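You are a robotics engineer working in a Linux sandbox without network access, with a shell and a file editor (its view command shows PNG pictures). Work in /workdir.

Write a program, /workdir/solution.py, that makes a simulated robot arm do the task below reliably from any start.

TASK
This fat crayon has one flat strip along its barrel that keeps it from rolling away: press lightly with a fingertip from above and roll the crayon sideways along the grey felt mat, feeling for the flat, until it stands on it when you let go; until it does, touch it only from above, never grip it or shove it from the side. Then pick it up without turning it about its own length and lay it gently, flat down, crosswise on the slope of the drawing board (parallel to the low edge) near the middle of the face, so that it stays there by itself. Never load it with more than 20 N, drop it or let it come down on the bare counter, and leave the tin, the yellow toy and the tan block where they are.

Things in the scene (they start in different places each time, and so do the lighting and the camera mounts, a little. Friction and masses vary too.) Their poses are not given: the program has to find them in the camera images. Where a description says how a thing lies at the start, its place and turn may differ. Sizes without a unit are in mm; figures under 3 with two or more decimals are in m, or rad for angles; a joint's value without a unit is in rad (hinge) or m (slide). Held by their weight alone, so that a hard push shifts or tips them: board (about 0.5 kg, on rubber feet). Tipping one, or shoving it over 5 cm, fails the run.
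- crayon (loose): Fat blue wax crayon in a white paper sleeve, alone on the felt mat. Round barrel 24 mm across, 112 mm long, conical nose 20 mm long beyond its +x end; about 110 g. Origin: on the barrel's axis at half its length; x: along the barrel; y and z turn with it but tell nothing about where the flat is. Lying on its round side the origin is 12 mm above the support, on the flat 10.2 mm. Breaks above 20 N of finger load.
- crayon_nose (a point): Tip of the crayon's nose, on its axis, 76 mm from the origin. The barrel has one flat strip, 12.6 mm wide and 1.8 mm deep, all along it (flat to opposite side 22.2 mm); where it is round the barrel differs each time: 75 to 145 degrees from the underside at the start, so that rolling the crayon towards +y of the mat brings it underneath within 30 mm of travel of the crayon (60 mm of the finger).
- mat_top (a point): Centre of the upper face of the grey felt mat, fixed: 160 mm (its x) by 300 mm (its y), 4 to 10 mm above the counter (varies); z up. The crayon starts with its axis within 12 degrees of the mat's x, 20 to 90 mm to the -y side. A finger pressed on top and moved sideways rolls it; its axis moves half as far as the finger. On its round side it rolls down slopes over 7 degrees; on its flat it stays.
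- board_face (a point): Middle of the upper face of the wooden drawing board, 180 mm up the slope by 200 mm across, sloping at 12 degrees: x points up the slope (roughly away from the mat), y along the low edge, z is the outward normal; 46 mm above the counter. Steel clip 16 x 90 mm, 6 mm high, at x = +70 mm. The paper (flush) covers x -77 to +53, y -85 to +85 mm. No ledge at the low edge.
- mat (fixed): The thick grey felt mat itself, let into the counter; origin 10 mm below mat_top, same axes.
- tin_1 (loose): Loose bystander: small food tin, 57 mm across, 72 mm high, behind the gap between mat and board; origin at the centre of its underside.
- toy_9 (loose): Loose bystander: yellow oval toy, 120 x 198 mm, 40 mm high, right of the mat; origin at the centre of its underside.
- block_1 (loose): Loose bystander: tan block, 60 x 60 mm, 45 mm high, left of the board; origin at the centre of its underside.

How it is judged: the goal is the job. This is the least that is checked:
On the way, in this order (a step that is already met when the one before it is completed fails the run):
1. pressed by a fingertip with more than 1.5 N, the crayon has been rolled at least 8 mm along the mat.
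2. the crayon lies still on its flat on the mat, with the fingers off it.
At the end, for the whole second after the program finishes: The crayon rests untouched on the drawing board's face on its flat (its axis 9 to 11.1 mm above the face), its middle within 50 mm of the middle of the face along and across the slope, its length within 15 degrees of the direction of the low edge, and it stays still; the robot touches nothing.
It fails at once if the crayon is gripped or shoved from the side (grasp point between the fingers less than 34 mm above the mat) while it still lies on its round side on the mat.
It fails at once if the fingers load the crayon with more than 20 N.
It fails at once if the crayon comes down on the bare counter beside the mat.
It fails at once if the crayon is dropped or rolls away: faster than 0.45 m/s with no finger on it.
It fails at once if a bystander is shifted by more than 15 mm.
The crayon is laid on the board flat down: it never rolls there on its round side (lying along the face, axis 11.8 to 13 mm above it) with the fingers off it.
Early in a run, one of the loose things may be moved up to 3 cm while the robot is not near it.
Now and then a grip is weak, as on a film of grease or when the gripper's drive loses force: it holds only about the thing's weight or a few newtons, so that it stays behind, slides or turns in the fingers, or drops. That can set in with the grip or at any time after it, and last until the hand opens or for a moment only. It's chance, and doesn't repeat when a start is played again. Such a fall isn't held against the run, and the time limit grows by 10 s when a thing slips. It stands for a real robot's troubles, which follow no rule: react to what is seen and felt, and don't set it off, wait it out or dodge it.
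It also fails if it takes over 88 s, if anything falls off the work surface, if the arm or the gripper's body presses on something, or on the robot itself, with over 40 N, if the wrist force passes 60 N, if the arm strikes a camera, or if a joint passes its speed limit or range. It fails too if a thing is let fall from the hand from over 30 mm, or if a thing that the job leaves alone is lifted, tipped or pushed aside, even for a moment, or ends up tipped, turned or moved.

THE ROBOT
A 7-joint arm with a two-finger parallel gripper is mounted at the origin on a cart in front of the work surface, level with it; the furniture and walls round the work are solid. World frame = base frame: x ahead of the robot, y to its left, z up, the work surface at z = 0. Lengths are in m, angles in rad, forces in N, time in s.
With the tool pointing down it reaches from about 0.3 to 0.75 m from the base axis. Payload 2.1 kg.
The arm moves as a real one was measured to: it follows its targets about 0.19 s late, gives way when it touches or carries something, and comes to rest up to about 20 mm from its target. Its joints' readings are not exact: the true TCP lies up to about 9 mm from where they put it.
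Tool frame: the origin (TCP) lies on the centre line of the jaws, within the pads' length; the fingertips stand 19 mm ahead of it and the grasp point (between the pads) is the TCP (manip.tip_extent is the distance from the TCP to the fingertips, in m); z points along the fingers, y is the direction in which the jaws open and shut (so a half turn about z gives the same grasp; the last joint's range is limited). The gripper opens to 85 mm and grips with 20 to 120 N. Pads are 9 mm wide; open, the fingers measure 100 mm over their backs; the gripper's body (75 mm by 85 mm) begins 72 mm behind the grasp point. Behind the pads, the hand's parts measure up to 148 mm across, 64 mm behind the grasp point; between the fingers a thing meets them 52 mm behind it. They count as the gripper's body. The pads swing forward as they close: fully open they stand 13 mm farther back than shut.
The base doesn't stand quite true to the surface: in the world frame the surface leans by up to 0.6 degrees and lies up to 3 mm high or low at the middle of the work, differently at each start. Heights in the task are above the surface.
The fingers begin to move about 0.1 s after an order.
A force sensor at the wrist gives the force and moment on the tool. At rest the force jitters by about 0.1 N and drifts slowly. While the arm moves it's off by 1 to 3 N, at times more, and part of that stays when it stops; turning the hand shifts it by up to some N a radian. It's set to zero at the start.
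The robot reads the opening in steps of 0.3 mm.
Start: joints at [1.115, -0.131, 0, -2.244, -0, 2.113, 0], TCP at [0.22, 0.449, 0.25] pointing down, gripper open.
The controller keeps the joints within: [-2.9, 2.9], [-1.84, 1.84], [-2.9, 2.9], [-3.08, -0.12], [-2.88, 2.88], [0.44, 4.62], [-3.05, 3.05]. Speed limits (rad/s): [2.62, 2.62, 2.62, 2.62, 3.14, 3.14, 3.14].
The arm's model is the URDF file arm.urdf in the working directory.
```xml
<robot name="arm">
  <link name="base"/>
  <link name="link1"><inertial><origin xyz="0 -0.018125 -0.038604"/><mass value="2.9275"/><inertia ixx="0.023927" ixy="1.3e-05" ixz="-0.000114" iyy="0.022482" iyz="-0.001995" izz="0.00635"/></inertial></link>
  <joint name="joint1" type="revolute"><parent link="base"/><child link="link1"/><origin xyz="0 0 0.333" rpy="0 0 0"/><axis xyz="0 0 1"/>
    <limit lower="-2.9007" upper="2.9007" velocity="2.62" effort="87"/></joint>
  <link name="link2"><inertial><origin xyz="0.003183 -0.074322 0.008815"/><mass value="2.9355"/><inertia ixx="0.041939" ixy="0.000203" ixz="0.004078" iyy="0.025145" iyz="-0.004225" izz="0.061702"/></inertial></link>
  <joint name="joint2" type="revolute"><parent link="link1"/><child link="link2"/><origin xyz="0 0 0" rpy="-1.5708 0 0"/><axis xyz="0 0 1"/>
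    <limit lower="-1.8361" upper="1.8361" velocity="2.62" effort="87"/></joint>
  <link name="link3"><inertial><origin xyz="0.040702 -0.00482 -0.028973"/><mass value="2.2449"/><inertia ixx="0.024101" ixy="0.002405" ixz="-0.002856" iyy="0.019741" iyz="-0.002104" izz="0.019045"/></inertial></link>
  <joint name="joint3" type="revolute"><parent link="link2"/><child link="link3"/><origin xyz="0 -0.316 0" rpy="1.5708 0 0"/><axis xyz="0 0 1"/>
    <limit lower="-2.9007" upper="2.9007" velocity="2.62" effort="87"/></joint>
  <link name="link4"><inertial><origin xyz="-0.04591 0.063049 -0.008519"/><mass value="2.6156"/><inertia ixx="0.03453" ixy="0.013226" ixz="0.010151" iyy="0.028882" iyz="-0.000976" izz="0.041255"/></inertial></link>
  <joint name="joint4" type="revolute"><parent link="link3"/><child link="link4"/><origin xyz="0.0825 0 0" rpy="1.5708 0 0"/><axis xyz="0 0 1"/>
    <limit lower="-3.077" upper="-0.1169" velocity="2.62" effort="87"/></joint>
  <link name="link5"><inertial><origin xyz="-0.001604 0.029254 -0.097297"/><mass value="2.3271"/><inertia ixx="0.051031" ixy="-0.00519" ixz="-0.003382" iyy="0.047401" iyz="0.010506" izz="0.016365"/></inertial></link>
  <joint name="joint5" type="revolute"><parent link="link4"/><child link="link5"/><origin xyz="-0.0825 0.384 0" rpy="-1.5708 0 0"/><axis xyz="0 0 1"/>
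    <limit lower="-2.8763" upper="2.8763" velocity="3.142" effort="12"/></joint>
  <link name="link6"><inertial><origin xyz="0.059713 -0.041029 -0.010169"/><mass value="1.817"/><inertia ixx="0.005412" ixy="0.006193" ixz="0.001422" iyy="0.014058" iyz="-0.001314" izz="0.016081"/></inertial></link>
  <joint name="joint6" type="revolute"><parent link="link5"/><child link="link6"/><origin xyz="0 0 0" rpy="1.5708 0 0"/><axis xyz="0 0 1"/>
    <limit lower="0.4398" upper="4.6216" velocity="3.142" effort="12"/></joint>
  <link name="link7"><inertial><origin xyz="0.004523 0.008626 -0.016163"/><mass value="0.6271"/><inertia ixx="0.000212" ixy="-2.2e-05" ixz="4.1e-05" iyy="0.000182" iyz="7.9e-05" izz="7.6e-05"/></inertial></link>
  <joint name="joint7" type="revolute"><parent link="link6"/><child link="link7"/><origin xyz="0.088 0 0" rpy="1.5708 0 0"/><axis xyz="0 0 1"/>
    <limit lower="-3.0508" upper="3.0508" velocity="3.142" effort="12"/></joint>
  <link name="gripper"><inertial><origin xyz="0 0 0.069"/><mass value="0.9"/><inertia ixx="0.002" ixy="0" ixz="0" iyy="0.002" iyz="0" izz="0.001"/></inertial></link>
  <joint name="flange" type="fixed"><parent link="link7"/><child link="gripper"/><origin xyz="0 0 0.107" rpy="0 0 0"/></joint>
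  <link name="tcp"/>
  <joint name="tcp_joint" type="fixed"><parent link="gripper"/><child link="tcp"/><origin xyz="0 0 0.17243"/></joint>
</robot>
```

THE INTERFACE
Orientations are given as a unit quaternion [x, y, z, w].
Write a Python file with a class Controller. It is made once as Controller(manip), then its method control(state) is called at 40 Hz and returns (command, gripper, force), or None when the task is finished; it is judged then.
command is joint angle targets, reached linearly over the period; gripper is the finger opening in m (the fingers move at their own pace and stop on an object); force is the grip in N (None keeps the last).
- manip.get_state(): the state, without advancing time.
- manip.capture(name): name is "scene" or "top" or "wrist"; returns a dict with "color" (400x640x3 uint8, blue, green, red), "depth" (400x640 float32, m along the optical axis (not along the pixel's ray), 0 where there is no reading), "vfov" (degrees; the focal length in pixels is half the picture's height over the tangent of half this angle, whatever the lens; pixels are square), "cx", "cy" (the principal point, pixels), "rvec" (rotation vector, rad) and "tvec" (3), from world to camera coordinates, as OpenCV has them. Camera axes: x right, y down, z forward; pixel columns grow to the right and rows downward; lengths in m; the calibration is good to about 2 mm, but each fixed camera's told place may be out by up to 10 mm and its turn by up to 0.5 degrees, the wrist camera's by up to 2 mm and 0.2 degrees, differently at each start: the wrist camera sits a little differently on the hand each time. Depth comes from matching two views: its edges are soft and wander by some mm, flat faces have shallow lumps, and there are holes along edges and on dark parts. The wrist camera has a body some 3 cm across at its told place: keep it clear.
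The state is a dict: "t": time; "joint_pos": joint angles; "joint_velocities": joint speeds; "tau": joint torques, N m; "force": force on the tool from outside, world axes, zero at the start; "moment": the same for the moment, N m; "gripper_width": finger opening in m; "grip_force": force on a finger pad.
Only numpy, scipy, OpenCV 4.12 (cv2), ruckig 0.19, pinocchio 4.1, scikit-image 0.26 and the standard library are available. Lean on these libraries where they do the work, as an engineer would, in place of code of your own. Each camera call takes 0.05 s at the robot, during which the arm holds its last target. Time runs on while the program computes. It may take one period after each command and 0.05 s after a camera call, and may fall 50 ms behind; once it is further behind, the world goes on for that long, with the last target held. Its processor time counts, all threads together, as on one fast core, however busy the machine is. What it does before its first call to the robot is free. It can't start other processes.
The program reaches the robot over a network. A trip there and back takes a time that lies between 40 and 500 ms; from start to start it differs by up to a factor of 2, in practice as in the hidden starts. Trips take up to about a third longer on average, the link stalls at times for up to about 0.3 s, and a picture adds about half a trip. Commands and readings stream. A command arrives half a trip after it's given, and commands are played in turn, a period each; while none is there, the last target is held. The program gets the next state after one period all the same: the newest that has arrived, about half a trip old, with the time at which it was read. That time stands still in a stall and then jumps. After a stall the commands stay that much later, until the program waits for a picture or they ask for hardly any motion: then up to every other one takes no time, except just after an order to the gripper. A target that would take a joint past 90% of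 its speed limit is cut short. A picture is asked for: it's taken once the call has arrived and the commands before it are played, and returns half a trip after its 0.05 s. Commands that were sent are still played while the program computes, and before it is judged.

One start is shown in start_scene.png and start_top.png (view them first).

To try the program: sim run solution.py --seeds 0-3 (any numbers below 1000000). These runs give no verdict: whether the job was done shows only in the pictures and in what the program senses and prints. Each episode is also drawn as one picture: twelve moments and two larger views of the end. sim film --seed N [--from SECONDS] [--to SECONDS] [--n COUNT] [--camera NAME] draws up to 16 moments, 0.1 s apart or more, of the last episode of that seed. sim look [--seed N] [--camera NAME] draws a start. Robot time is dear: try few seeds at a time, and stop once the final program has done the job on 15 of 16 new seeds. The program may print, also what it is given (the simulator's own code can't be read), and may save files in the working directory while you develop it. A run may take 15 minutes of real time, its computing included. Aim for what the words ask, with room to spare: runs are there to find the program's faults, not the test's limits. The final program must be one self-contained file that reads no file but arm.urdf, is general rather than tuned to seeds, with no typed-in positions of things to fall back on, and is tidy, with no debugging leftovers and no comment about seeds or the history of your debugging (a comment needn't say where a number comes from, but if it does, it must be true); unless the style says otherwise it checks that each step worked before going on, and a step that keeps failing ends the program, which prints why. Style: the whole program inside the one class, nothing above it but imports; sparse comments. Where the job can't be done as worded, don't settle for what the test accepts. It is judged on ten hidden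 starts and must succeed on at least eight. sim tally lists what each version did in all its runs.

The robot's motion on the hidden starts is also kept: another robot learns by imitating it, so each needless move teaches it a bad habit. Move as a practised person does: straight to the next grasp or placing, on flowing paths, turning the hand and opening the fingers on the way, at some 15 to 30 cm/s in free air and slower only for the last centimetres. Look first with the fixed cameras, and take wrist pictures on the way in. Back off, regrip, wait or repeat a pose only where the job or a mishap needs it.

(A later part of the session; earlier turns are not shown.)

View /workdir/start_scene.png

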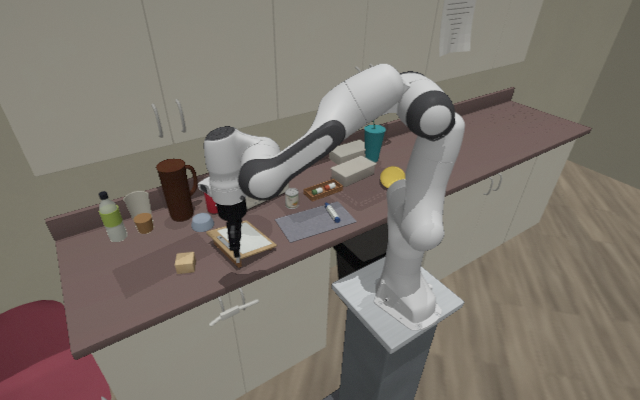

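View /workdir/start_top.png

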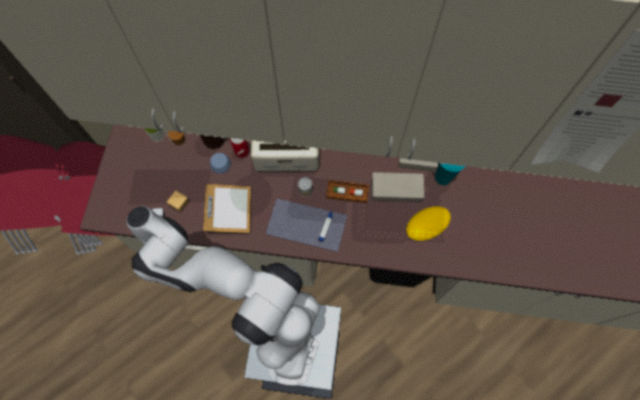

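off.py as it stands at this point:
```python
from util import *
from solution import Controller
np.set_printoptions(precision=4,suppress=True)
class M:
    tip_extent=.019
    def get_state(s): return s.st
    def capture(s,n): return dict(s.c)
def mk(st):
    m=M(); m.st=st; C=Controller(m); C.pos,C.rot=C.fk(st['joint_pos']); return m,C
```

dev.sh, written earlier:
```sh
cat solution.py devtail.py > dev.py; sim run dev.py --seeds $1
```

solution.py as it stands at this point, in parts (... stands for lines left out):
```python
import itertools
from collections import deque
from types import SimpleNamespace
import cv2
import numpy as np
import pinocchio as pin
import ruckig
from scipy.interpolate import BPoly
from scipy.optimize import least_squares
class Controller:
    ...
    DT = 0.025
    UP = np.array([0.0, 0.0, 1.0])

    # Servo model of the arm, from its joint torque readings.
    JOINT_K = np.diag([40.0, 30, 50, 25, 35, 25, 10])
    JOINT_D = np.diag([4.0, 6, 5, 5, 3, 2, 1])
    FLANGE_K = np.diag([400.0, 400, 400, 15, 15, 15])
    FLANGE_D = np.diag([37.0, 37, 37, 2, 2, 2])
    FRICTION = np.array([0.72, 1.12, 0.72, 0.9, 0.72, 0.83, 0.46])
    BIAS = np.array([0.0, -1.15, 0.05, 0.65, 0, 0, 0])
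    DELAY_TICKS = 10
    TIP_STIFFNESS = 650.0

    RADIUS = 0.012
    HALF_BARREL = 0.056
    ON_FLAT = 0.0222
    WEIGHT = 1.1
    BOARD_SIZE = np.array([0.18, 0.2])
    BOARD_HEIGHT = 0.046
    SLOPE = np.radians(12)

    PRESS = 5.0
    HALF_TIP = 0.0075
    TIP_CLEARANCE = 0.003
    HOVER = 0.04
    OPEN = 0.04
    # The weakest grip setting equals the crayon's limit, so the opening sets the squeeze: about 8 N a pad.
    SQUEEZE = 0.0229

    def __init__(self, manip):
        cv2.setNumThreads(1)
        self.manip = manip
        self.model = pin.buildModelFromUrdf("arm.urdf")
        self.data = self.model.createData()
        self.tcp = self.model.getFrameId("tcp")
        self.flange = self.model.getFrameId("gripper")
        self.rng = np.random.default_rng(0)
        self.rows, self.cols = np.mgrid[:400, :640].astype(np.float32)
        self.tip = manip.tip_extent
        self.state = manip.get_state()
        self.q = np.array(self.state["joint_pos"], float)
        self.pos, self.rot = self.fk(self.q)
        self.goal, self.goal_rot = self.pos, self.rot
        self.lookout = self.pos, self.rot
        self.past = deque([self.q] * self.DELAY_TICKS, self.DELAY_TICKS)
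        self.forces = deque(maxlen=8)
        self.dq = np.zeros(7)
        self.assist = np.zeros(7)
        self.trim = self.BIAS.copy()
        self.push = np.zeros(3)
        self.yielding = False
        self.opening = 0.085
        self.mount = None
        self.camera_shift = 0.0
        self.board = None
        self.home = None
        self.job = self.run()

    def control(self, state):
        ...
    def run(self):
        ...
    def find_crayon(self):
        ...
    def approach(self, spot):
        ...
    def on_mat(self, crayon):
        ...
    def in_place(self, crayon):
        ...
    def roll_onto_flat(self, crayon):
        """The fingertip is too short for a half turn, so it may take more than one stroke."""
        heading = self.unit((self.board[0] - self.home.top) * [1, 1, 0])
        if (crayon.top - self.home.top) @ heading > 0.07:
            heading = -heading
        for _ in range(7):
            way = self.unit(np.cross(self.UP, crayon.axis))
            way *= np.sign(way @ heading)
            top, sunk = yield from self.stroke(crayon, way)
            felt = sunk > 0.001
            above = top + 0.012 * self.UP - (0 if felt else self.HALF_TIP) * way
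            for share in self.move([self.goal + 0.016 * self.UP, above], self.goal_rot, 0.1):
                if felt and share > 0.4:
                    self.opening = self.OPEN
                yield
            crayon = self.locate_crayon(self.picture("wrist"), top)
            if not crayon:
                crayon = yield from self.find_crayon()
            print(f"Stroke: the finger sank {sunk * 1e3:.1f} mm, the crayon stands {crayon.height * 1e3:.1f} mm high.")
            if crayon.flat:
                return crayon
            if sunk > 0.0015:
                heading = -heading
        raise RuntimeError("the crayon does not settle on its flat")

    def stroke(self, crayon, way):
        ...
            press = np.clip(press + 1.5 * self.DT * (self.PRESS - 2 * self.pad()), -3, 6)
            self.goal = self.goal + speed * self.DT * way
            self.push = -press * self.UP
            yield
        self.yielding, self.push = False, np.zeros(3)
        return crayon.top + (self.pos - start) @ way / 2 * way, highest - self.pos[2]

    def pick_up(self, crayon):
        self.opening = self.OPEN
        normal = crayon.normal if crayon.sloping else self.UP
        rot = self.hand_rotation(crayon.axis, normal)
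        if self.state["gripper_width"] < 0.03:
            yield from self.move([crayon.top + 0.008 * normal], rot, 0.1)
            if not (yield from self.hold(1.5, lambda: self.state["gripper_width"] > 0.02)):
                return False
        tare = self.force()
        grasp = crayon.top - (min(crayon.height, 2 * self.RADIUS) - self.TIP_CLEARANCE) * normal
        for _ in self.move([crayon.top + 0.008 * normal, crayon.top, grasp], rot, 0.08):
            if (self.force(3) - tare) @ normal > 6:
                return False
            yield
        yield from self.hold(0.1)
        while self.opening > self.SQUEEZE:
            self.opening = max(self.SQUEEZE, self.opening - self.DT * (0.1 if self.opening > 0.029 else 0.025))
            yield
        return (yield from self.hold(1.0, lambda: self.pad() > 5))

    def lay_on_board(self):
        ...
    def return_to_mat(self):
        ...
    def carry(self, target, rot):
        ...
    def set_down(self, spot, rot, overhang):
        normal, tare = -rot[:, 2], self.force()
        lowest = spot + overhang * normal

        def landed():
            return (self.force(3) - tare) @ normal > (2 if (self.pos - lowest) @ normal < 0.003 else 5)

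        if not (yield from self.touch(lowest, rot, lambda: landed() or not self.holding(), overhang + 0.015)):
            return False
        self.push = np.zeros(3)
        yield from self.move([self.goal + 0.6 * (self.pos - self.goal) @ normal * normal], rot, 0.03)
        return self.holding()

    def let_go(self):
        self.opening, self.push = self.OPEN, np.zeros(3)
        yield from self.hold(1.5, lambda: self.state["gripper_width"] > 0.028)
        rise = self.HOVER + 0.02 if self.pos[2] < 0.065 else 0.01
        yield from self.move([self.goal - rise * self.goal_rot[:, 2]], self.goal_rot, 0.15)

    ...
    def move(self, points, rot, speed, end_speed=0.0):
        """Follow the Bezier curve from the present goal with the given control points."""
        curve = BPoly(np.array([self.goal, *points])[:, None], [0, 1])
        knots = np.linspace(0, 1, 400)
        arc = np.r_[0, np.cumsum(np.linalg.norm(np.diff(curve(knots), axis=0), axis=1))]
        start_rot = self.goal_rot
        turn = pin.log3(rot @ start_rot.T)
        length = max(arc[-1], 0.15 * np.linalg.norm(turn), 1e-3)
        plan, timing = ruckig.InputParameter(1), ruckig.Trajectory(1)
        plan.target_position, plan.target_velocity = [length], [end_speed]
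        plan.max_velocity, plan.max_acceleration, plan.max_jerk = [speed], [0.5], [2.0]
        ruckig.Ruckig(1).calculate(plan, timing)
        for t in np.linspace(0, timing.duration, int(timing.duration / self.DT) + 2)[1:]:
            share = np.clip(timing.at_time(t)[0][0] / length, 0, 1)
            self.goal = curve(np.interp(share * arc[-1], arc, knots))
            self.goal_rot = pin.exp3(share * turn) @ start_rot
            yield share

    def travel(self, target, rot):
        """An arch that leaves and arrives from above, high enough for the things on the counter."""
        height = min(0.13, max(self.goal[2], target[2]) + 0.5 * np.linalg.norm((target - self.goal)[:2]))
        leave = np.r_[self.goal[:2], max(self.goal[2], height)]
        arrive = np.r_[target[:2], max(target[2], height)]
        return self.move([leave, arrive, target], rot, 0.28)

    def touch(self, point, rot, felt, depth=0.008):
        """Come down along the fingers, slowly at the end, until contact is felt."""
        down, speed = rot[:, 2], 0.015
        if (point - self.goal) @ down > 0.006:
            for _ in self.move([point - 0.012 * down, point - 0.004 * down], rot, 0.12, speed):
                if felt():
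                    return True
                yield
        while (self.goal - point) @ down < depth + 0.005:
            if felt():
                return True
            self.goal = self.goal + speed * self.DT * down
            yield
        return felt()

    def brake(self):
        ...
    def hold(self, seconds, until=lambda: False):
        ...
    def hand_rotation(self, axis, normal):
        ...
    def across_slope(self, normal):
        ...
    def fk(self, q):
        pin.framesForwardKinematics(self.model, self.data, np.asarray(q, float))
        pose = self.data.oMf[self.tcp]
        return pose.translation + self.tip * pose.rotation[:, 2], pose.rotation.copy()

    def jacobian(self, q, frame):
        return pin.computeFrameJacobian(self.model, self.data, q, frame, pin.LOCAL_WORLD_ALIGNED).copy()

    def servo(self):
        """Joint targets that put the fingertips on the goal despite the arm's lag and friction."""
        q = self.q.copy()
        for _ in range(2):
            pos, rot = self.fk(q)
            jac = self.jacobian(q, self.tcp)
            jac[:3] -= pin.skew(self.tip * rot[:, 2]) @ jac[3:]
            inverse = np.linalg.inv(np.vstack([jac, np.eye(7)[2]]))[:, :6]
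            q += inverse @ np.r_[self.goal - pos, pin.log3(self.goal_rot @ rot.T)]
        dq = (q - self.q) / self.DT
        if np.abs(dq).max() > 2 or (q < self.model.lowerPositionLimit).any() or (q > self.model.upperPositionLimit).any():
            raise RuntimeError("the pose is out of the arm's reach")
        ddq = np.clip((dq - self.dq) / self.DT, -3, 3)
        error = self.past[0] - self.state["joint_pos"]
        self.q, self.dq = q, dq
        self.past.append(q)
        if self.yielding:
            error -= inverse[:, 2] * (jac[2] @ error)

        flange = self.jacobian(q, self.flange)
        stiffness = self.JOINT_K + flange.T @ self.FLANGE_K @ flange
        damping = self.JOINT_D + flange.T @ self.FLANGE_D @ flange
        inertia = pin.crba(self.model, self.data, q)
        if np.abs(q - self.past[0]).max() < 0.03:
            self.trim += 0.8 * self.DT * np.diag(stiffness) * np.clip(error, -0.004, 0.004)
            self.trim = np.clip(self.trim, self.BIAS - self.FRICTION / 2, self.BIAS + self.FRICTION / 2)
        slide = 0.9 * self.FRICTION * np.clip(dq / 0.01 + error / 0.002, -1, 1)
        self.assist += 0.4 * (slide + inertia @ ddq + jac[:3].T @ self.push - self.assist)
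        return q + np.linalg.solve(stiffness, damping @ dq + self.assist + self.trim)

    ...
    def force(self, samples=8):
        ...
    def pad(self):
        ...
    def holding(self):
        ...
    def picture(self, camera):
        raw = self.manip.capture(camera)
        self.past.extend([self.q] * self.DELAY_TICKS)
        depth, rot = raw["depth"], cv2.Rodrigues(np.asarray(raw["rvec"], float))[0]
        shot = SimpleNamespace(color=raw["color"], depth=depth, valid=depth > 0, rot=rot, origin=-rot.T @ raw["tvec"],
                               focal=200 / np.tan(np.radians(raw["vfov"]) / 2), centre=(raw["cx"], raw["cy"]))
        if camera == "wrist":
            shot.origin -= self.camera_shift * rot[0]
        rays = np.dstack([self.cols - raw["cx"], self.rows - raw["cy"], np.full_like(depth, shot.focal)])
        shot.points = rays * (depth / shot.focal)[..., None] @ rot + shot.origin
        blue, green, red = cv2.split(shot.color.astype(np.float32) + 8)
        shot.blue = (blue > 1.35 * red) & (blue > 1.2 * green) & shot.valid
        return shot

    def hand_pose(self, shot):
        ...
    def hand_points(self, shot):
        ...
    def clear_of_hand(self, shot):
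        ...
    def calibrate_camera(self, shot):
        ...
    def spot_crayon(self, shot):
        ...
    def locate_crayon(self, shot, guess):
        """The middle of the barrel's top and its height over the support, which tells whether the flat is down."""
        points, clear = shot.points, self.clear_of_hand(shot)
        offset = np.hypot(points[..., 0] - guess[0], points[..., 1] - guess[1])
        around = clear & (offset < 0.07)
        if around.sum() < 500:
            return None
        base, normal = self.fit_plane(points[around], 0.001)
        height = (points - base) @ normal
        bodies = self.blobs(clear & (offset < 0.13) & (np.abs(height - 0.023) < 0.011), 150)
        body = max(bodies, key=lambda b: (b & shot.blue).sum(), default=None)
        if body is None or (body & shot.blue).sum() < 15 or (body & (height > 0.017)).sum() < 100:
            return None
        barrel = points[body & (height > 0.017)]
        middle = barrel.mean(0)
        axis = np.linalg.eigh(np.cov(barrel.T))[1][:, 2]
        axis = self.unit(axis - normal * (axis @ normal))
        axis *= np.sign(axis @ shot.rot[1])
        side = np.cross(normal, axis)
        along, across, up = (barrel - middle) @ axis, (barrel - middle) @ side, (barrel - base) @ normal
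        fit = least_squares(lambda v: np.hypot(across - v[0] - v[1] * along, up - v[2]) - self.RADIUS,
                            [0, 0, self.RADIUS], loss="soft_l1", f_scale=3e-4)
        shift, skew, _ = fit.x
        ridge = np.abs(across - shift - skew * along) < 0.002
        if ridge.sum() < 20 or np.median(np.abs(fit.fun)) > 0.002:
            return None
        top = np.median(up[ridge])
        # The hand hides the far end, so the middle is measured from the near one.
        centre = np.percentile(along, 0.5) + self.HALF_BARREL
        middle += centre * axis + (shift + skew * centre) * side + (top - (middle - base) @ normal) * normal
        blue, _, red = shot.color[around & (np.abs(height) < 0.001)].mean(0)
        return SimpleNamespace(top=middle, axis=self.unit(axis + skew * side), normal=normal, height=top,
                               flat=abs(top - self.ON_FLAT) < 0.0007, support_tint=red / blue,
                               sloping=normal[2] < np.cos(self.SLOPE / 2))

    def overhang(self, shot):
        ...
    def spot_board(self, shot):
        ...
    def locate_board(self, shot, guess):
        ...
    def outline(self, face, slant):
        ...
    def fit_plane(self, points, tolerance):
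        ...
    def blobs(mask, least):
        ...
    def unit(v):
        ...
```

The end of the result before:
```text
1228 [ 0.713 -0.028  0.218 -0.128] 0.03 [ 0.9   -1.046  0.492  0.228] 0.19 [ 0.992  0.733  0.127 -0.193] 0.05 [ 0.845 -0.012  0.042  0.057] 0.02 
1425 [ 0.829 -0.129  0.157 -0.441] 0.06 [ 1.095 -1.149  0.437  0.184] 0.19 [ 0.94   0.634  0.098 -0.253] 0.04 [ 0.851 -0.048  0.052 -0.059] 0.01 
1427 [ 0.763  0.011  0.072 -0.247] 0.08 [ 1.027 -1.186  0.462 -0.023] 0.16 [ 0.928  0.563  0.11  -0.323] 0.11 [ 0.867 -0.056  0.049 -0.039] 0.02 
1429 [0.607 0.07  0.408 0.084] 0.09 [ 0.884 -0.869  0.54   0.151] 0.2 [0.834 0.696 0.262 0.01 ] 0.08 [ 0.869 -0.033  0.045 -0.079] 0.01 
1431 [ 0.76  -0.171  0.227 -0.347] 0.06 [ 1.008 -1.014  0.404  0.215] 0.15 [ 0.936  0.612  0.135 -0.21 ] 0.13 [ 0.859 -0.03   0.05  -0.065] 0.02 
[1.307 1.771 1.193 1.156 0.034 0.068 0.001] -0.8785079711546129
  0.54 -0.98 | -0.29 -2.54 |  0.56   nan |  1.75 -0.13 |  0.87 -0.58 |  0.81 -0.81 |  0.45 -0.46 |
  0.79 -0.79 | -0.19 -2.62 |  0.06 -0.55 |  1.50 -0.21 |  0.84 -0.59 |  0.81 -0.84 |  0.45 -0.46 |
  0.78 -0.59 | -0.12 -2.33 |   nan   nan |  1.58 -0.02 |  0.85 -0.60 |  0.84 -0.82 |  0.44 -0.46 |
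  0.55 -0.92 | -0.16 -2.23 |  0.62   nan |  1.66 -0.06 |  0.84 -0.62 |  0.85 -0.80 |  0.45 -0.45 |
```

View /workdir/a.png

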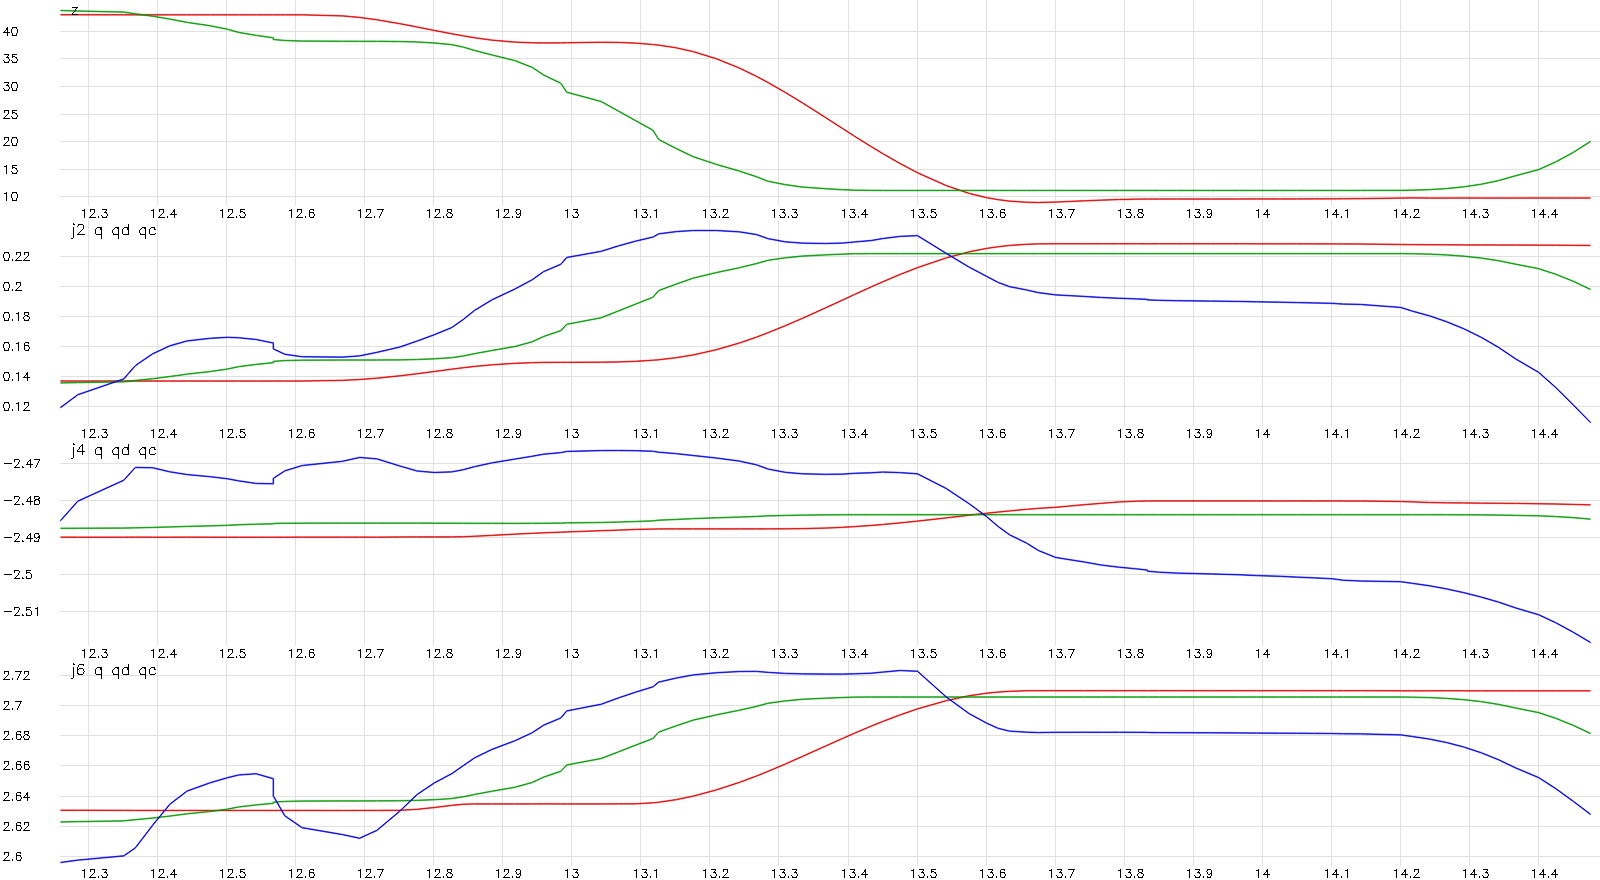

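```bash
cd /workdir; python3 - <<'E'
s=open('/workdir/solution.py').read()
def rep(a,b):
    global s
    assert s.count(a)==1,(a,s.count(a)); s=s.replace(a,b)
def between(a,b,new):
    global s
    i=s.index(a); j=s.index(b,i); s=s[:i]+new+s[j:]
rep("""    FRICTION = np.array([0.72, 1.12, 0.72, 0.9, 0.72, 0.83, 0.46])
    BIAS = np.array([0.0, -1.15, 0.05, 0.65, 0, 0, 0])
    DELAY_TICKS = 10
    TIP_STIFFNESS = 650.0
""","""    ROTORS = np.diag([0.3, 0.45, 0.2, 0.2, 0.05, 0.05, 0.05])
    FRICTION = np.array([0.74, 1.12, 0.7, 0.88, 0.72, 0.83, 0.45])
    BIAS = np.array([-0.05, -1.25, 0.05, 0.72, 0.1, 0, 0])
    DELAY_TICKS = (8, 16)
""")
rep("TIP_CLEARANCE = 0.003","TIP_CLEARANCE = 0.004")
rep("deque([self.q] * self.DELAY_TICKS, self.DELAY_TICKS)","deque([self.q] * self.DELAY_TICKS[1], self.DELAY_TICKS[1])")
rep("self.past.extend([self.q] * self.DELAY_TICKS)","self.past.extend([self.q] * self.past.maxlen)")
rep("""        self.assist = np.zeros(7)
""","""        self.ddq = np.zeros(7)
        self.assist = np.zeros(7)
""")
rep("        self.yielding = False\n        self.opening","        self.give = None\n        self.opening")
rep("flat=abs(top - self.ON_FLAT) < 0.0007","flat=-0.002 < top - self.ON_FLAT < 0.0005")
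between("            top, sunk = yield","    def pick_up",'''            top, felt, sunk = yield from self.stroke(crayon, way)
            above = top + 0.012 * self.UP - (0 if felt else self.HALF_TIP) * way
            for share in self.move([self.goal + 0.014 * self.UP, above], self.goal_rot, 0.1):
                if felt and share > 0.4:
                    self.opening = self.OPEN
                yield
            crayon = self.locate_crayon(self.picture("wrist"), top) or (yield from self.find_crayon())
            print(f"Stroke: flat {'felt' if felt else 'not felt'}, the crayon stands {crayon.height * 1e3:.1f} mm high.")
            if crayon.flat:
                return crayon
            if sunk > 0.0013:
                heading = -heading
        raise RuntimeError("the crayon does not settle on its flat")

    def stroke(self, crayon, way):
        """Roll until the flat lets the finger sink or the fingertip runs out.

        Returns where the crayon's top now is, whether the flat was felt, and how far the finger sank.
        """
        if self.opening > 0:
            self.opening = 0.0
            yield from self.hold(1.5, lambda: self.state["gripper_width"] < 0.015)
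        rot = self.hand_rotation(crayon.axis, self.UP)
        if not (yield from self.touch(crayon.top - self.HALF_TIP * way, rot, lambda: self.pad() > 0.25, 0.014)):
            return crayon.top, False, 0.0
        self.rest_goal()
        start = self.pos
        end = (2 * crayon.top - start) @ way + 2 * self.HALF_TIP - 0.001
        press, highest, sunk, speed, felt, stopping = self.PRESS - 1, start[2], 0.0, 0.0, False, 0
        for _ in range(200):
            load = 2 * self.pad()
            highest = max(highest, self.pos[2])
            sunk = max(sunk, highest - self.pos[2])
            felt = felt or sunk > 0.0006 or (load < 0.5 and (self.pos - start) @ way > 0.004)
            stopping += bool(stopping or felt or self.goal @ way > end)
            if stopping > 8:
                break
            waiting = stopping or (self.goal - self.pos) @ way > 0.012
            speed += np.clip((0 if waiting else 0.02) - speed, -0.007, 0.004)
            press = np.clip(press + 0.8 * self.DT * (self.PRESS - load), 2, 7)
            self.goal = self.goal + speed * self.DT * way
            self.push, self.give = -press * self.UP, -0.0004 * max(self.PRESS + 1 - load, 0)
            yield
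        self.push, self.give = np.zeros(3), None
        return crayon.top + (self.goal - start) @ way / 2 * way, felt, sunk

''')
between("        self.opening = self.OPEN\n        normal = crayon.normal","        tare = self.force()\n        grasp",'''        if self.opening < self.OPEN:
            self.opening = self.OPEN
            yield from self.hold(0.15)
        normal = crayon.normal if crayon.sloping else self.UP
        rot = self.hand_rotation(crayon.axis, normal)
''')
rep("""        yield from self.hold(0.1)
        while self.opening""","""        while self.opening""")
between("        if not (yield from self.touch(lowest","    def let_go",'''        if not (yield from self.touch(lowest, rot, lambda: landed() or not self.holding(), 0.009, overhang + 0.008)):
            return False
        self.rest_goal()
        self.push = np.zeros(3)
        yield from self.hold(0.1)
        return self.holding()

''')
between("    def touch(","    def brake",'''    def touch(self, point, rot, felt, speed, depth=0.01):
        """Come down along the fingers until contact is felt, slowest where it is overdue."""
        down = rot[:, 2]
        if (point - self.goal) @ down > 0.006:
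            for _ in self.move([point - 0.012 * down, point - 0.003 * down], rot, 0.12, speed):
                if felt():
                    return True
                yield
        while (beyond := (self.goal - point) @ down) < depth:
            if felt():
                return True
            self.goal = self.goal + (speed if beyond < 0.002 else 0.6 * speed) * self.DT * down
            yield
        return (yield from self.hold(0.4, felt))

    def rest_goal(self):
        """Bring a goal that ran on into the contact back to where the fingers are."""
        down = self.goal_rot[:, 2]
        self.goal = self.goal + (self.pos - self.goal) @ down * down
        self.q, self.dq = self.ik()[0], np.zeros(7)
        self.past.extend([self.q] * self.past.maxlen)

''')
between("    def servo(","    # Touch",'''    def ik(self):
        """Joints for the goal with the third joint kept still, the fingertips' Jacobian and its inverse."""
        q = self.q.copy()
        for _ in range(2):
            pos, rot = self.fk(q)
            jac = self.jacobian(q, self.tcp)
            jac[:3] -= pin.skew(self.tip * rot[:, 2]) @ jac[3:]
            inverse = np.linalg.inv(np.vstack([jac, np.eye(7)[2]]))[:, :6]
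            q += inverse @ np.r_[self.goal - pos, pin.log3(self.goal_rot @ rot.T)]
        return q, jac, inverse

    def servo(self):
        """Joint targets that put the fingertips on the goal despite the arm's lag and friction."""
        q, jac, inverse = self.ik()
        dq = (q - self.q) / self.DT
        if np.abs(dq).max() > 2 or (q != np.clip(q, self.model.lowerPositionLimit, self.model.upperPositionLimit)).any():
            raise RuntimeError("the pose is out of the arm's reach")
        self.ddq += 0.7 * (np.clip((dq - self.dq) / self.DT, -3, 3) - self.ddq)
        # The link's delay varies, so the reading is compared with the nearest goal it may be answering.
        errors = np.array(self.past)[:-self.DELAY_TICKS[0]] - self.state["joint_pos"]
        error = errors[np.linalg.norm(errors, axis=1).argmin()]
        self.q, self.dq = q, dq
        self.past.append(q)
        # While pressing, the height is left to the contact and only the wish to give way downward counts.
        give = np.zeros(7)
        if self.give is not None:
            error = error - inverse[:, 2] * (jac[2] @ error)
            give = inverse[:, 2] * self.give

        flange = self.jacobian(q, self.flange)
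        stiffness = self.JOINT_K + flange.T @ self.FLANGE_K @ flange
        damping = self.JOINT_D + flange.T @ self.FLANGE_D @ flange
        inertia = pin.crba(self.model, self.data, q) + self.ROTORS
        if np.abs(q - self.past[0]).max() < 0.04:
            self.trim += 0.6 * self.DT * np.diag(stiffness) * np.clip(error, -0.004, 0.004)
            self.trim = np.clip(self.trim, self.BIAS - self.FRICTION / 2, self.BIAS + self.FRICTION / 2)
        slide = 0.9 * self.FRICTION * np.clip(dq / 0.01 + (error + give) / 0.003, -1, 1)
        self.assist += 0.4 * (slide + jac[:3].T @ self.push - self.assist)
        return q + np.linalg.solve(stiffness, inertia @ self.ddq + damping @ dq + self.assist + self.trim)

''')
rep("""        curve = BPoly(np.array([self.goal, *points])[:, None], [0, 1])
        knots = np.linspace(0, 1, 400)
""","""        curve = BPoly(np.array([self.goal, *points])[:, None], [0, 1])
        knots = np.linspace(0, 1, 2000)
""")
open('/workdir/solution.py','w').write(s)
E
cat > plant.py <<'E'
from off import *
import pinocchio as pin
def test(delay,bias,fr):
    q=np.array([-.45,.1,0,-2.4,0,2.5,-.45]); st=dict(joint_pos=q.copy(),force=np.zeros(3),grip_force=0.,t=0)
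    m,C=mk(st); D=C.model.createData(); v=np.zeros(7); p0=C.goal.copy(); R=C.goal_rot
    def job():
        yield from C.move([p0+[0,.02,-.03]],R,.28); yield from C.hold(.5)
        p=C.goal+[0,.007,-.04]; yield from C.touch(p,R,lambda:C.pos[2]<p[2],.009); C.rest_goal(); yield from C.hold(.5)
        yield from C.move([C.goal+[0,0,.014],C.goal+[0,-.015,.012]],R,.1); yield from C.hold(.5)
        yield from C.move([C.goal+[0,.007,-.004],C.goal+[0,.007,-.012],C.goal+[0,.007,-.03]],R,.08); yield from C.hold(1)
    C.job=job(); Q=[q.copy()]*(delay+1); log=[]; f=np.zeros(7); h=.0025
    while True:
        r=C.control(dict(st,joint_pos=q.copy()))
        if r is None: break
        Q.append(r[0]); log.append(np.r_[C.pos-p0,C.goal-p0,r[0]-C.q])
        J=C.jacobian(q,C.flange); K=C.JOINT_K+J.T@C.FLANGE_K@J; Dm=C.JOINT_D+J.T@C.FLANGE_D@J; M=pin.crba(C.model,D,q)+C.ROTORS; W=np.linalg.inv(M+h*Dm)*h
        for i in range(10):
            qc=Q[-delay-2]+(Q[-delay-1]-Q[-delay-2])*(i+1)/10
            v=v+W@(K@(qc-q)-Dm@v-C.BIAS-bias+f)
            for it in range(5):
                for j in range(7):
                    n=np.clip(f[j]-v[j]/W[j,j],-C.FRICTION[j]*fr,C.FRICTION[j]*fr); v=v+W[:,j]*(n-f[j]); f[j]=n
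            q=q+h*v
    L=np.array(log); e=(L[delay+1:,:3]-L[:-delay-1,3:6])*1e3; t=np.arange(len(e))*.025
    return [(f'err d={delay}',t,e),('z',t,L[delay+1:,[2,5]]*1e3)]
b=np.array([.1,.2,0,.1,0,0,0])
plot(test(9,0*b,1)+test(14,b,1.03)+test(9,-b,.97),'a.png')
E
python3 plant.py
```

View /workdir/a.png

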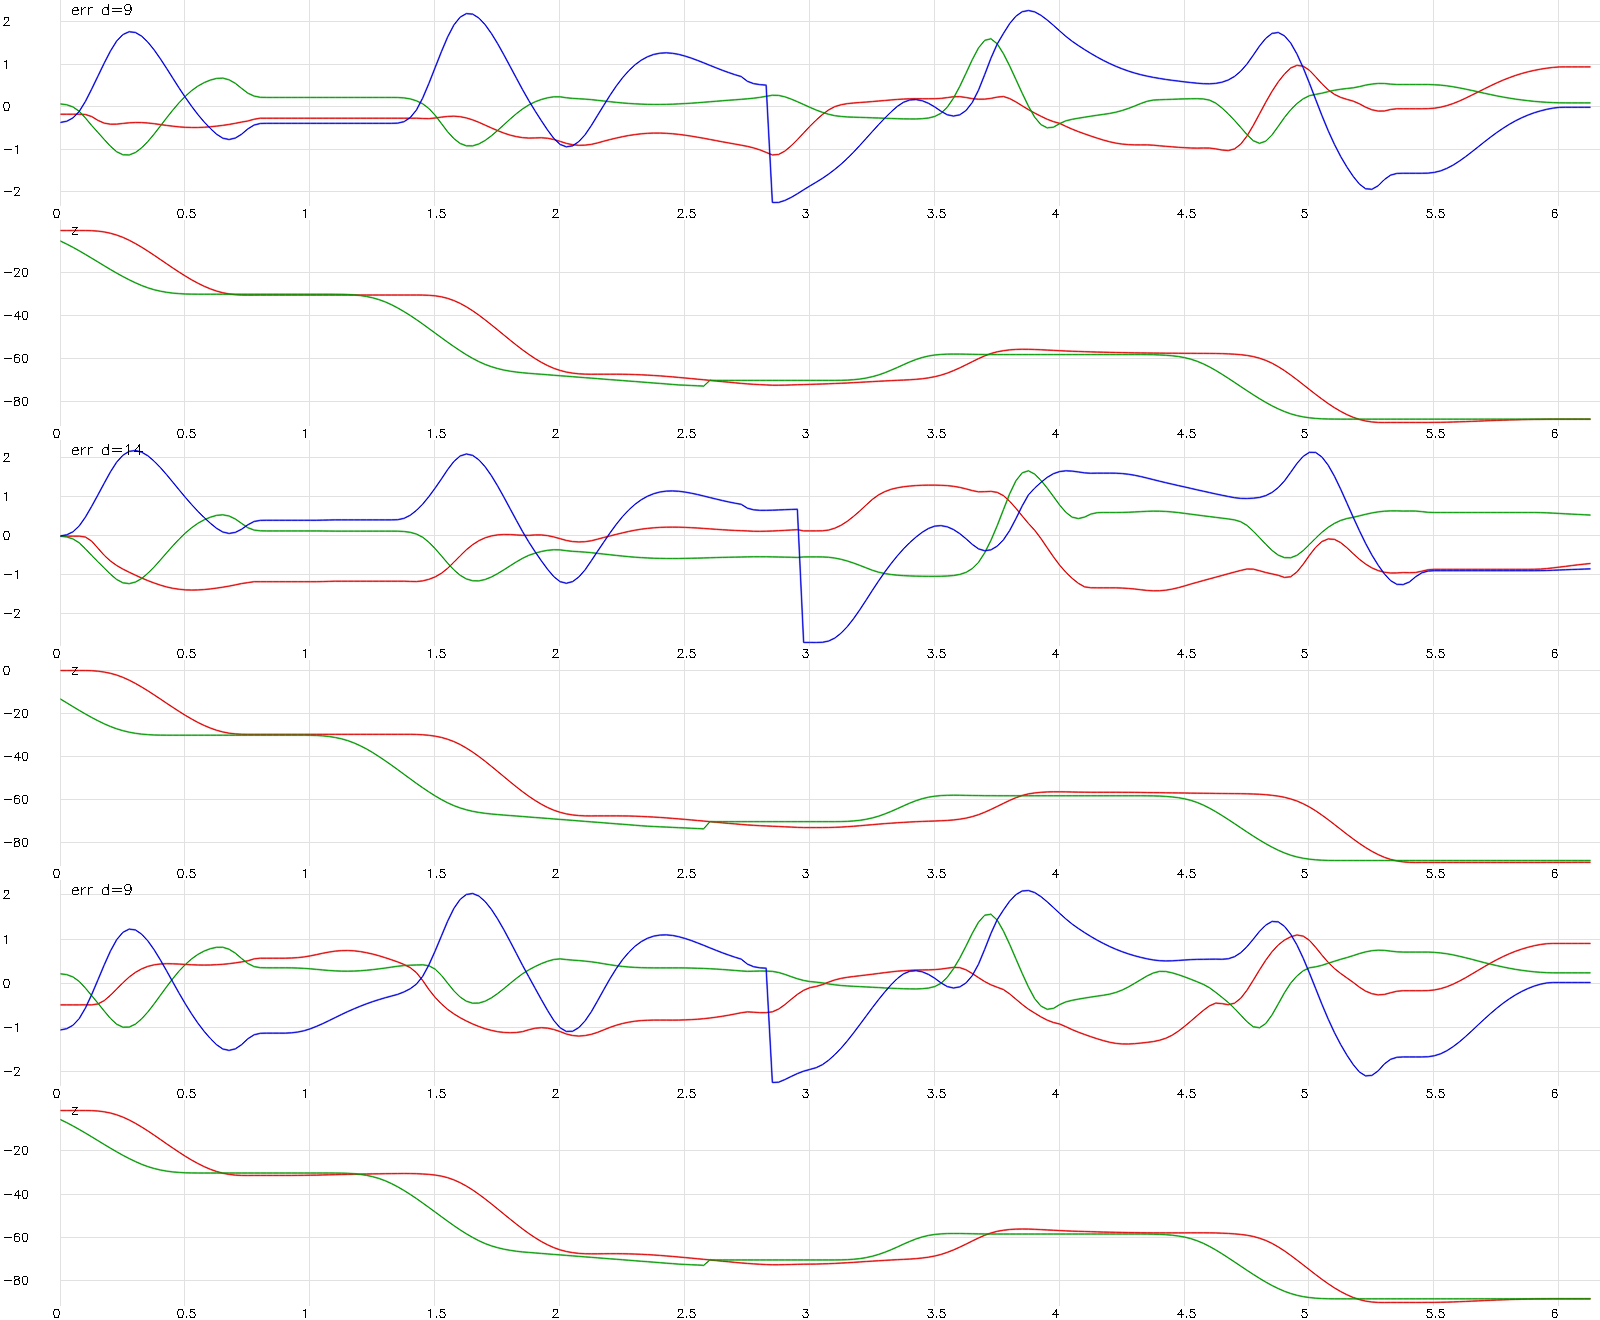

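```bash
cd /workdir; python3 - <<'E'
s=open('/workdir/solution.py').read()
def rep(a,b):
    global s
    assert s.count(a)==1,(a,s.count(a)); s=s.replace(a,b)
rep("""        self.ddq += 0.7 * (np.clip((dq - self.dq) / self.DT, -3, 3) - self.ddq)
""","""        # The target is built round the previous goal, where speed and acceleration are known from both sides.
        angle, speed, acceleration = self.q, (dq + self.dq) / 2, np.clip((dq - self.dq) / self.DT, -3, 3)
""")
rep("        self.ddq = np.zeros(7)\n","")
rep("return q + np.linalg.solve(stiffness, inertia @ self.ddq + damping @ dq +","return angle + np.linalg.solve(stiffness, inertia @ acceleration + damping @ speed +")
rep("[0.5], [2.0]","[0.5], [1.6]")
rep("self.assist += 0.4","self.assist += 0.5")
rep("DELAY_TICKS = (8, 16)","DELAY_TICKS = (9, 17)")
open('/workdir/solution.py','w').write(s)
E
sed -i 's/L\[delay+1:,:3\]-L\[:-delay-1,3:6\]/L[delay+2:,:3]-L[:-delay-2,3:6]/; s/(.z.,t,L\[delay+1:,\[2,5\]\]\*1e3)/("qc-q",t,L[delay+2:,6:])/' plant.py; python3 plant.py
```

View /workdir/a.png

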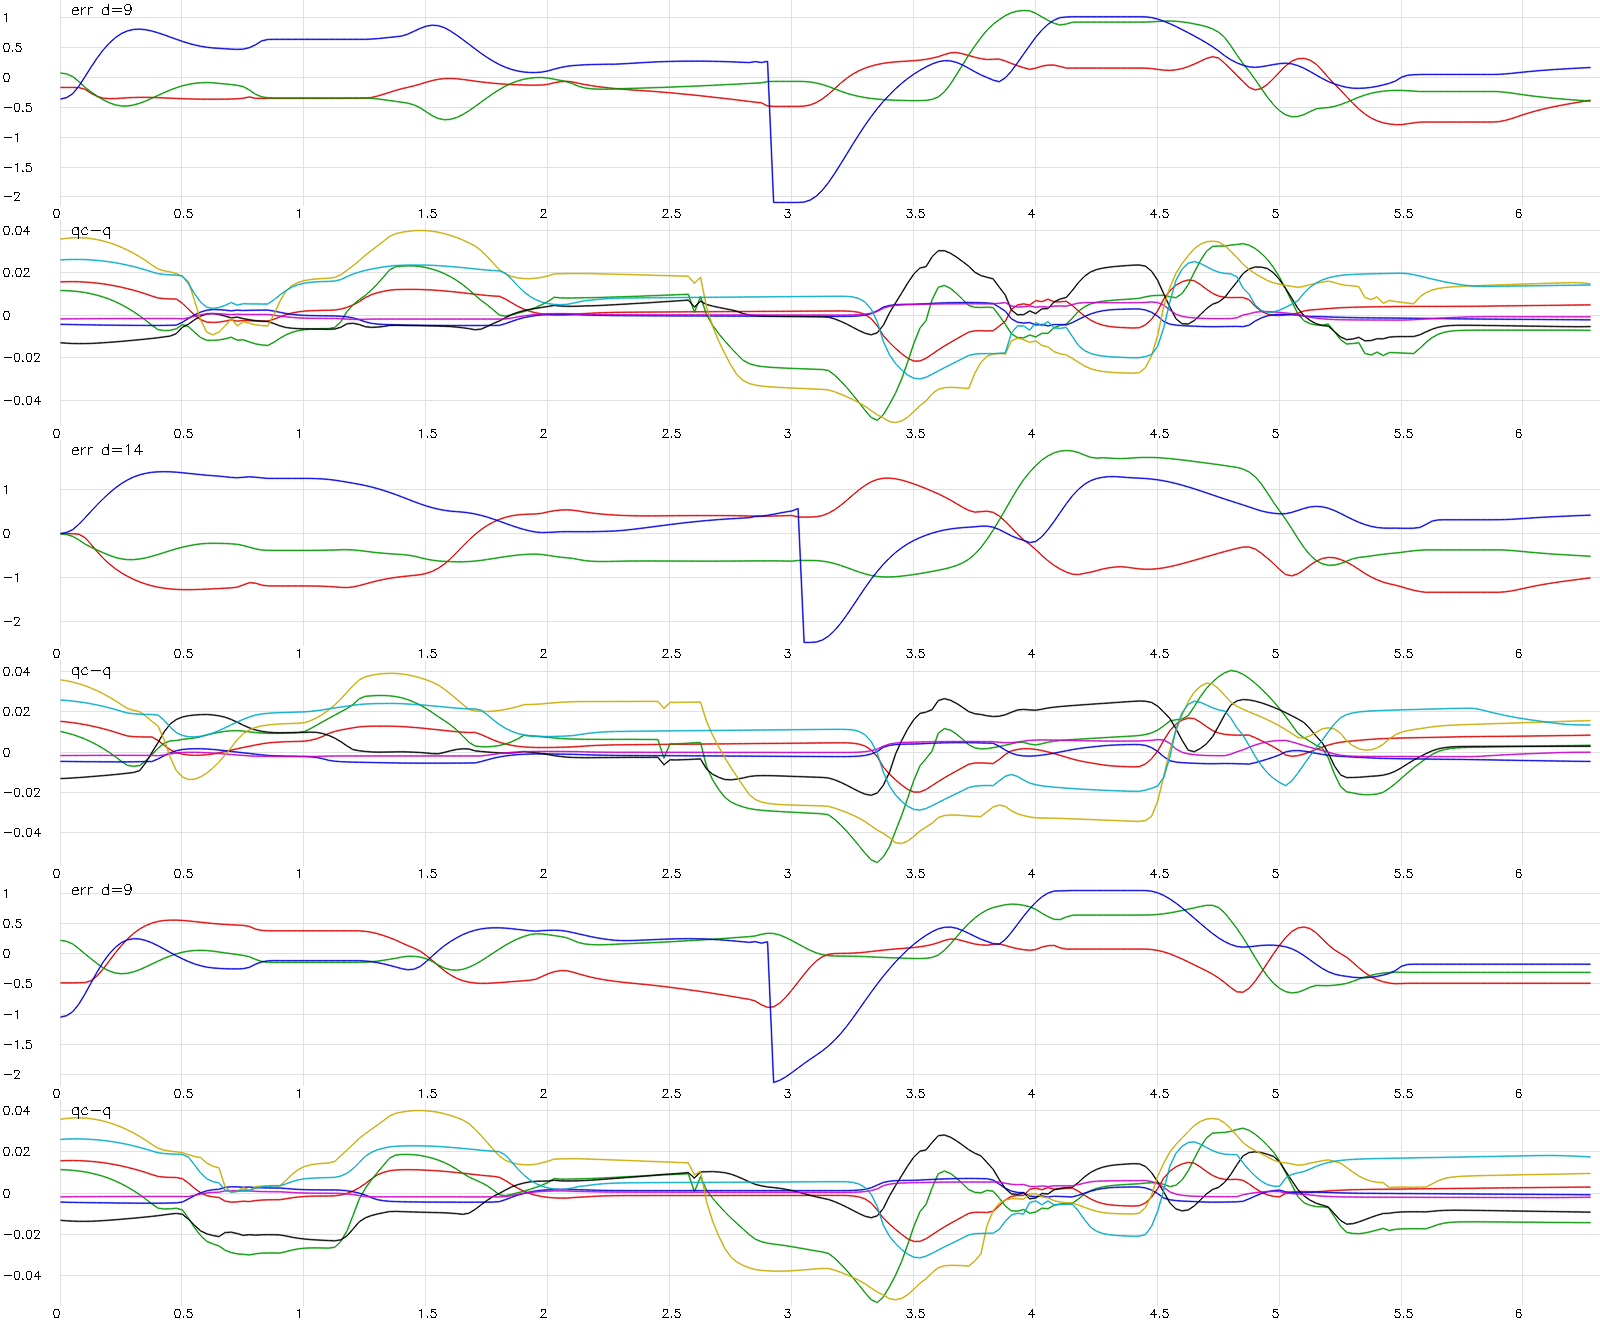

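```bash
cd /workdir; cat >> devtail.py <<'E'
    def stroke(s,c,w):
        r=yield from Plain.stroke(s,c,w); print('  stroke',r); return r
E
bash dev.sh 6-9 | tee out.txt
```

```text
seed 6: ran (22.5 s, 0.06 s of it while the program computed)
  peaks (forces smoothed over 0.04 s; joint_speed as a share of its limit): {'wrist_N': 9.79, 'joint_speed': 0.28}
  printed:
    e_25219_1637
      t=3.9 crayon (array([ 0.4694, -0.1911,  0.0369]), array([ 0.994 , -0.1086,  0.01  ]), 'h=23.66 tint=0.95', np.False_) shift 2.3
      stroke (array([ 0.471 , -0.1761,  0.0369]), False, np.float64(0.0005441635276841328))
      t=8.4 crayon (array([ 0.4708, -0.176 ,  0.0368]), array([ 0.9948, -0.1015,  0.0085]), 'h=23.75 tint=0.95', np.False_) shift 2.3
    Stroke: flat not felt, the crayon stands 23.7 mm high.
      stroke (array([ 0.472 , -0.1637,  0.0368]), np.True_, np.float64(0.001533706233038612))
      t=12.1 crayon (array([ 0.4723, -0.1653,  0.0352]), array([ 0.9946, -0.1032,  0.0116]), 'h=21.89 tint=0.95', np.False_) shift 2.3
    Stroke: flat felt, the crayon stands 21.9 mm high.
      board [0.4499 0.2242 0.046 ] [-0.0366 -0.2047  0.9781] -> [0.4733 0.2186 0.0541] [-0.0495 -0.2019  0.9781]
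      overhang 6.8 pad 7.0
      t=18.8 crayon (array([0.4735, 0.2149, 0.0749]), array([ 0.9727, -0.2316,  0.0129]), 'h=21.50 tint=1.12', np.True_) shift 2.3
      t=20.6 crayon (array([0.4747, 0.2139, 0.0749]), array([ 0.9715, -0.2367,  0.015 ]), 'h=21.57 tint=1.10', np.True_) shift 2.3
    The crayon rests on its flat on the board.
seed 7: ran (22.52 s, 0.07 s of it while the program computed)
  peaks (forces smoothed over 0.04 s; joint_speed as a share of its limit): {'wrist_N': 5.93, 'joint_speed': 0.29}
  printed:
    e_25219_1638
      t=4.0 crayon (array([ 0.4504, -0.1959,  0.0348]), array([0.9979, 0.0621, 0.0208]), 'h=23.76 tint=0.94', np.False_) shift 1.1
      stroke (array([ 0.4494, -0.1809,  0.0348]), False, np.float64(0.00018885596090692514))
      t=8.4 crayon (array([ 0.4493, -0.1806,  0.0347]), array([0.998 , 0.0604, 0.0185]), 'h=23.73 tint=0.94', np.False_) shift 1.1
    Stroke: flat not felt, the crayon stands 23.7 mm high.
      stroke (array([ 0.4485, -0.167 ,  0.0347]), np.True_, np.float64(0.0011008250245745713))
      t=12.2 crayon (array([ 0.4489, -0.1682,  0.0332]), array([0.9981, 0.0587, 0.0211]), 'h=21.95 tint=0.94', np.False_) shift 1.1
    Stroke: flat felt, the crayon stands 22.0 mm high.
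      board [0.4601 0.1746 0.046 ] [-0.0204 -0.2069  0.9781] -> [0.4407 0.1586 0.0506] [-0.0271 -0.2061  0.9781]
      overhang 8.8 pad 7.2
      t=18.9 crayon (array([0.4412, 0.1549, 0.0721]), array([ 0.9914, -0.128 ,  0.0256]), 'h=21.50 tint=1.12', np.True_) shift 1.1
      t=20.7 crayon (array([0.4426, 0.1539, 0.0719]), array([ 0.9908, -0.1335,  0.0221]), 'h=21.55 tint=1.10', np.True_) shift 1.1
    The crayon rests on its flat on the board.
seed 8: ran (18.53 s, 0.05 s of it while the program computed)
  peaks (forces smoothed over 0.04 s; joint_speed as a share of its limit): {'wrist_N': 5.47, 'joint_speed': 0.31}
  printed:
    e_25219_1639
      t=4.1 crayon (array([ 0.469 , -0.2459,  0.0327]), array([0.9998, 0.0151, 0.0091]), 'h=23.79 tint=1.00', np.False_) shift 1.0
      stroke (array([ 0.4687, -0.2309,  0.0327]), False, np.float64(0.0005228542197733554))
      t=8.5 crayon (array([ 0.4687, -0.2286,  0.0307]), array([0.9999, 0.0115, 0.0089]), 'h=22.02 tint=1.00', np.False_) shift 1.0
    Stroke: flat not felt, the crayon stands 22.0 mm high.
      board [0.4601 0.1324 0.046 ] [-0.0262 -0.2063  0.9781] -> [0.4752 0.1396 0.0483] [-0.0345 -0.205   0.9781]
      overhang 5.5 pad 7.3
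      t=15.1 crayon (array([0.4748, 0.1356, 0.0695]), array([ 0.985 , -0.1721,  0.0123]), 'h=21.52 tint=1.15', np.True_) shift 1.0
      t=16.8 crayon (array([0.4762, 0.1347, 0.0692]), array([ 0.9849, -0.1725,  0.0144]), 'h=21.52 tint=1.13', np.True_) shift 1.0
    The crayon rests on its flat on the board.
seed 9: ran (18.19 s, 0.05 s of it while the program computed)
  peaks (forces smoothed over 0.04 s; joint_speed as a share of its limit): {'wrist_N': 4.5, 'joint_speed': 0.26}
  printed:
    e_25219_1641
      t=3.6 crayon (array([ 0.4807, -0.125 ,  0.0343]), array([0.9739, 0.2269, 0.0044]), 'h=23.78 tint=0.97', np.False_) shift 2.5
      stroke (array([ 0.4772, -0.1102,  0.0343]), np.True_, np.float64(0.0006084320074683375))
      t=7.8 crayon (array([ 0.4766, -0.1083,  0.0324]), array([0.974 , 0.2263, 0.0032]), 'h=21.93 tint=0.97', np.False_) shift 2.5
    Stroke: flat felt, the crayon stands 21.9 mm high.
      board [0.4797 0.3136 0.046 ] [-0.0516 -0.2014  0.9781] -> [0.4839 0.3112 0.0481] [-0.0492 -0.202   0.9781]
      overhang 8.9 pad 7.1
      t=14.8 crayon (array([0.4839, 0.3069, 0.0693]), array([ 0.9707, -0.2401,  0.0114]), 'h=21.64 tint=1.07', np.True_) shift 2.5
      t=16.5 crayon (array([0.485 , 0.3065, 0.0691]), array([ 0.9698, -0.2437,  0.0101]), 'h=21.56 tint=1.05', np.True_) shift 2.5
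    The crayon rests on its flat on the board.
seed 6 drawn, picture: /workdir/pics/film_16_6.png
seed 7 drawn, picture: /workdir/pics/film_16_7.png
seed 8 drawn, picture: /workdir/pics/film_16_8.png
seed 9 drawn, picture: /workdir/pics/film_16_9.png
4 run
```

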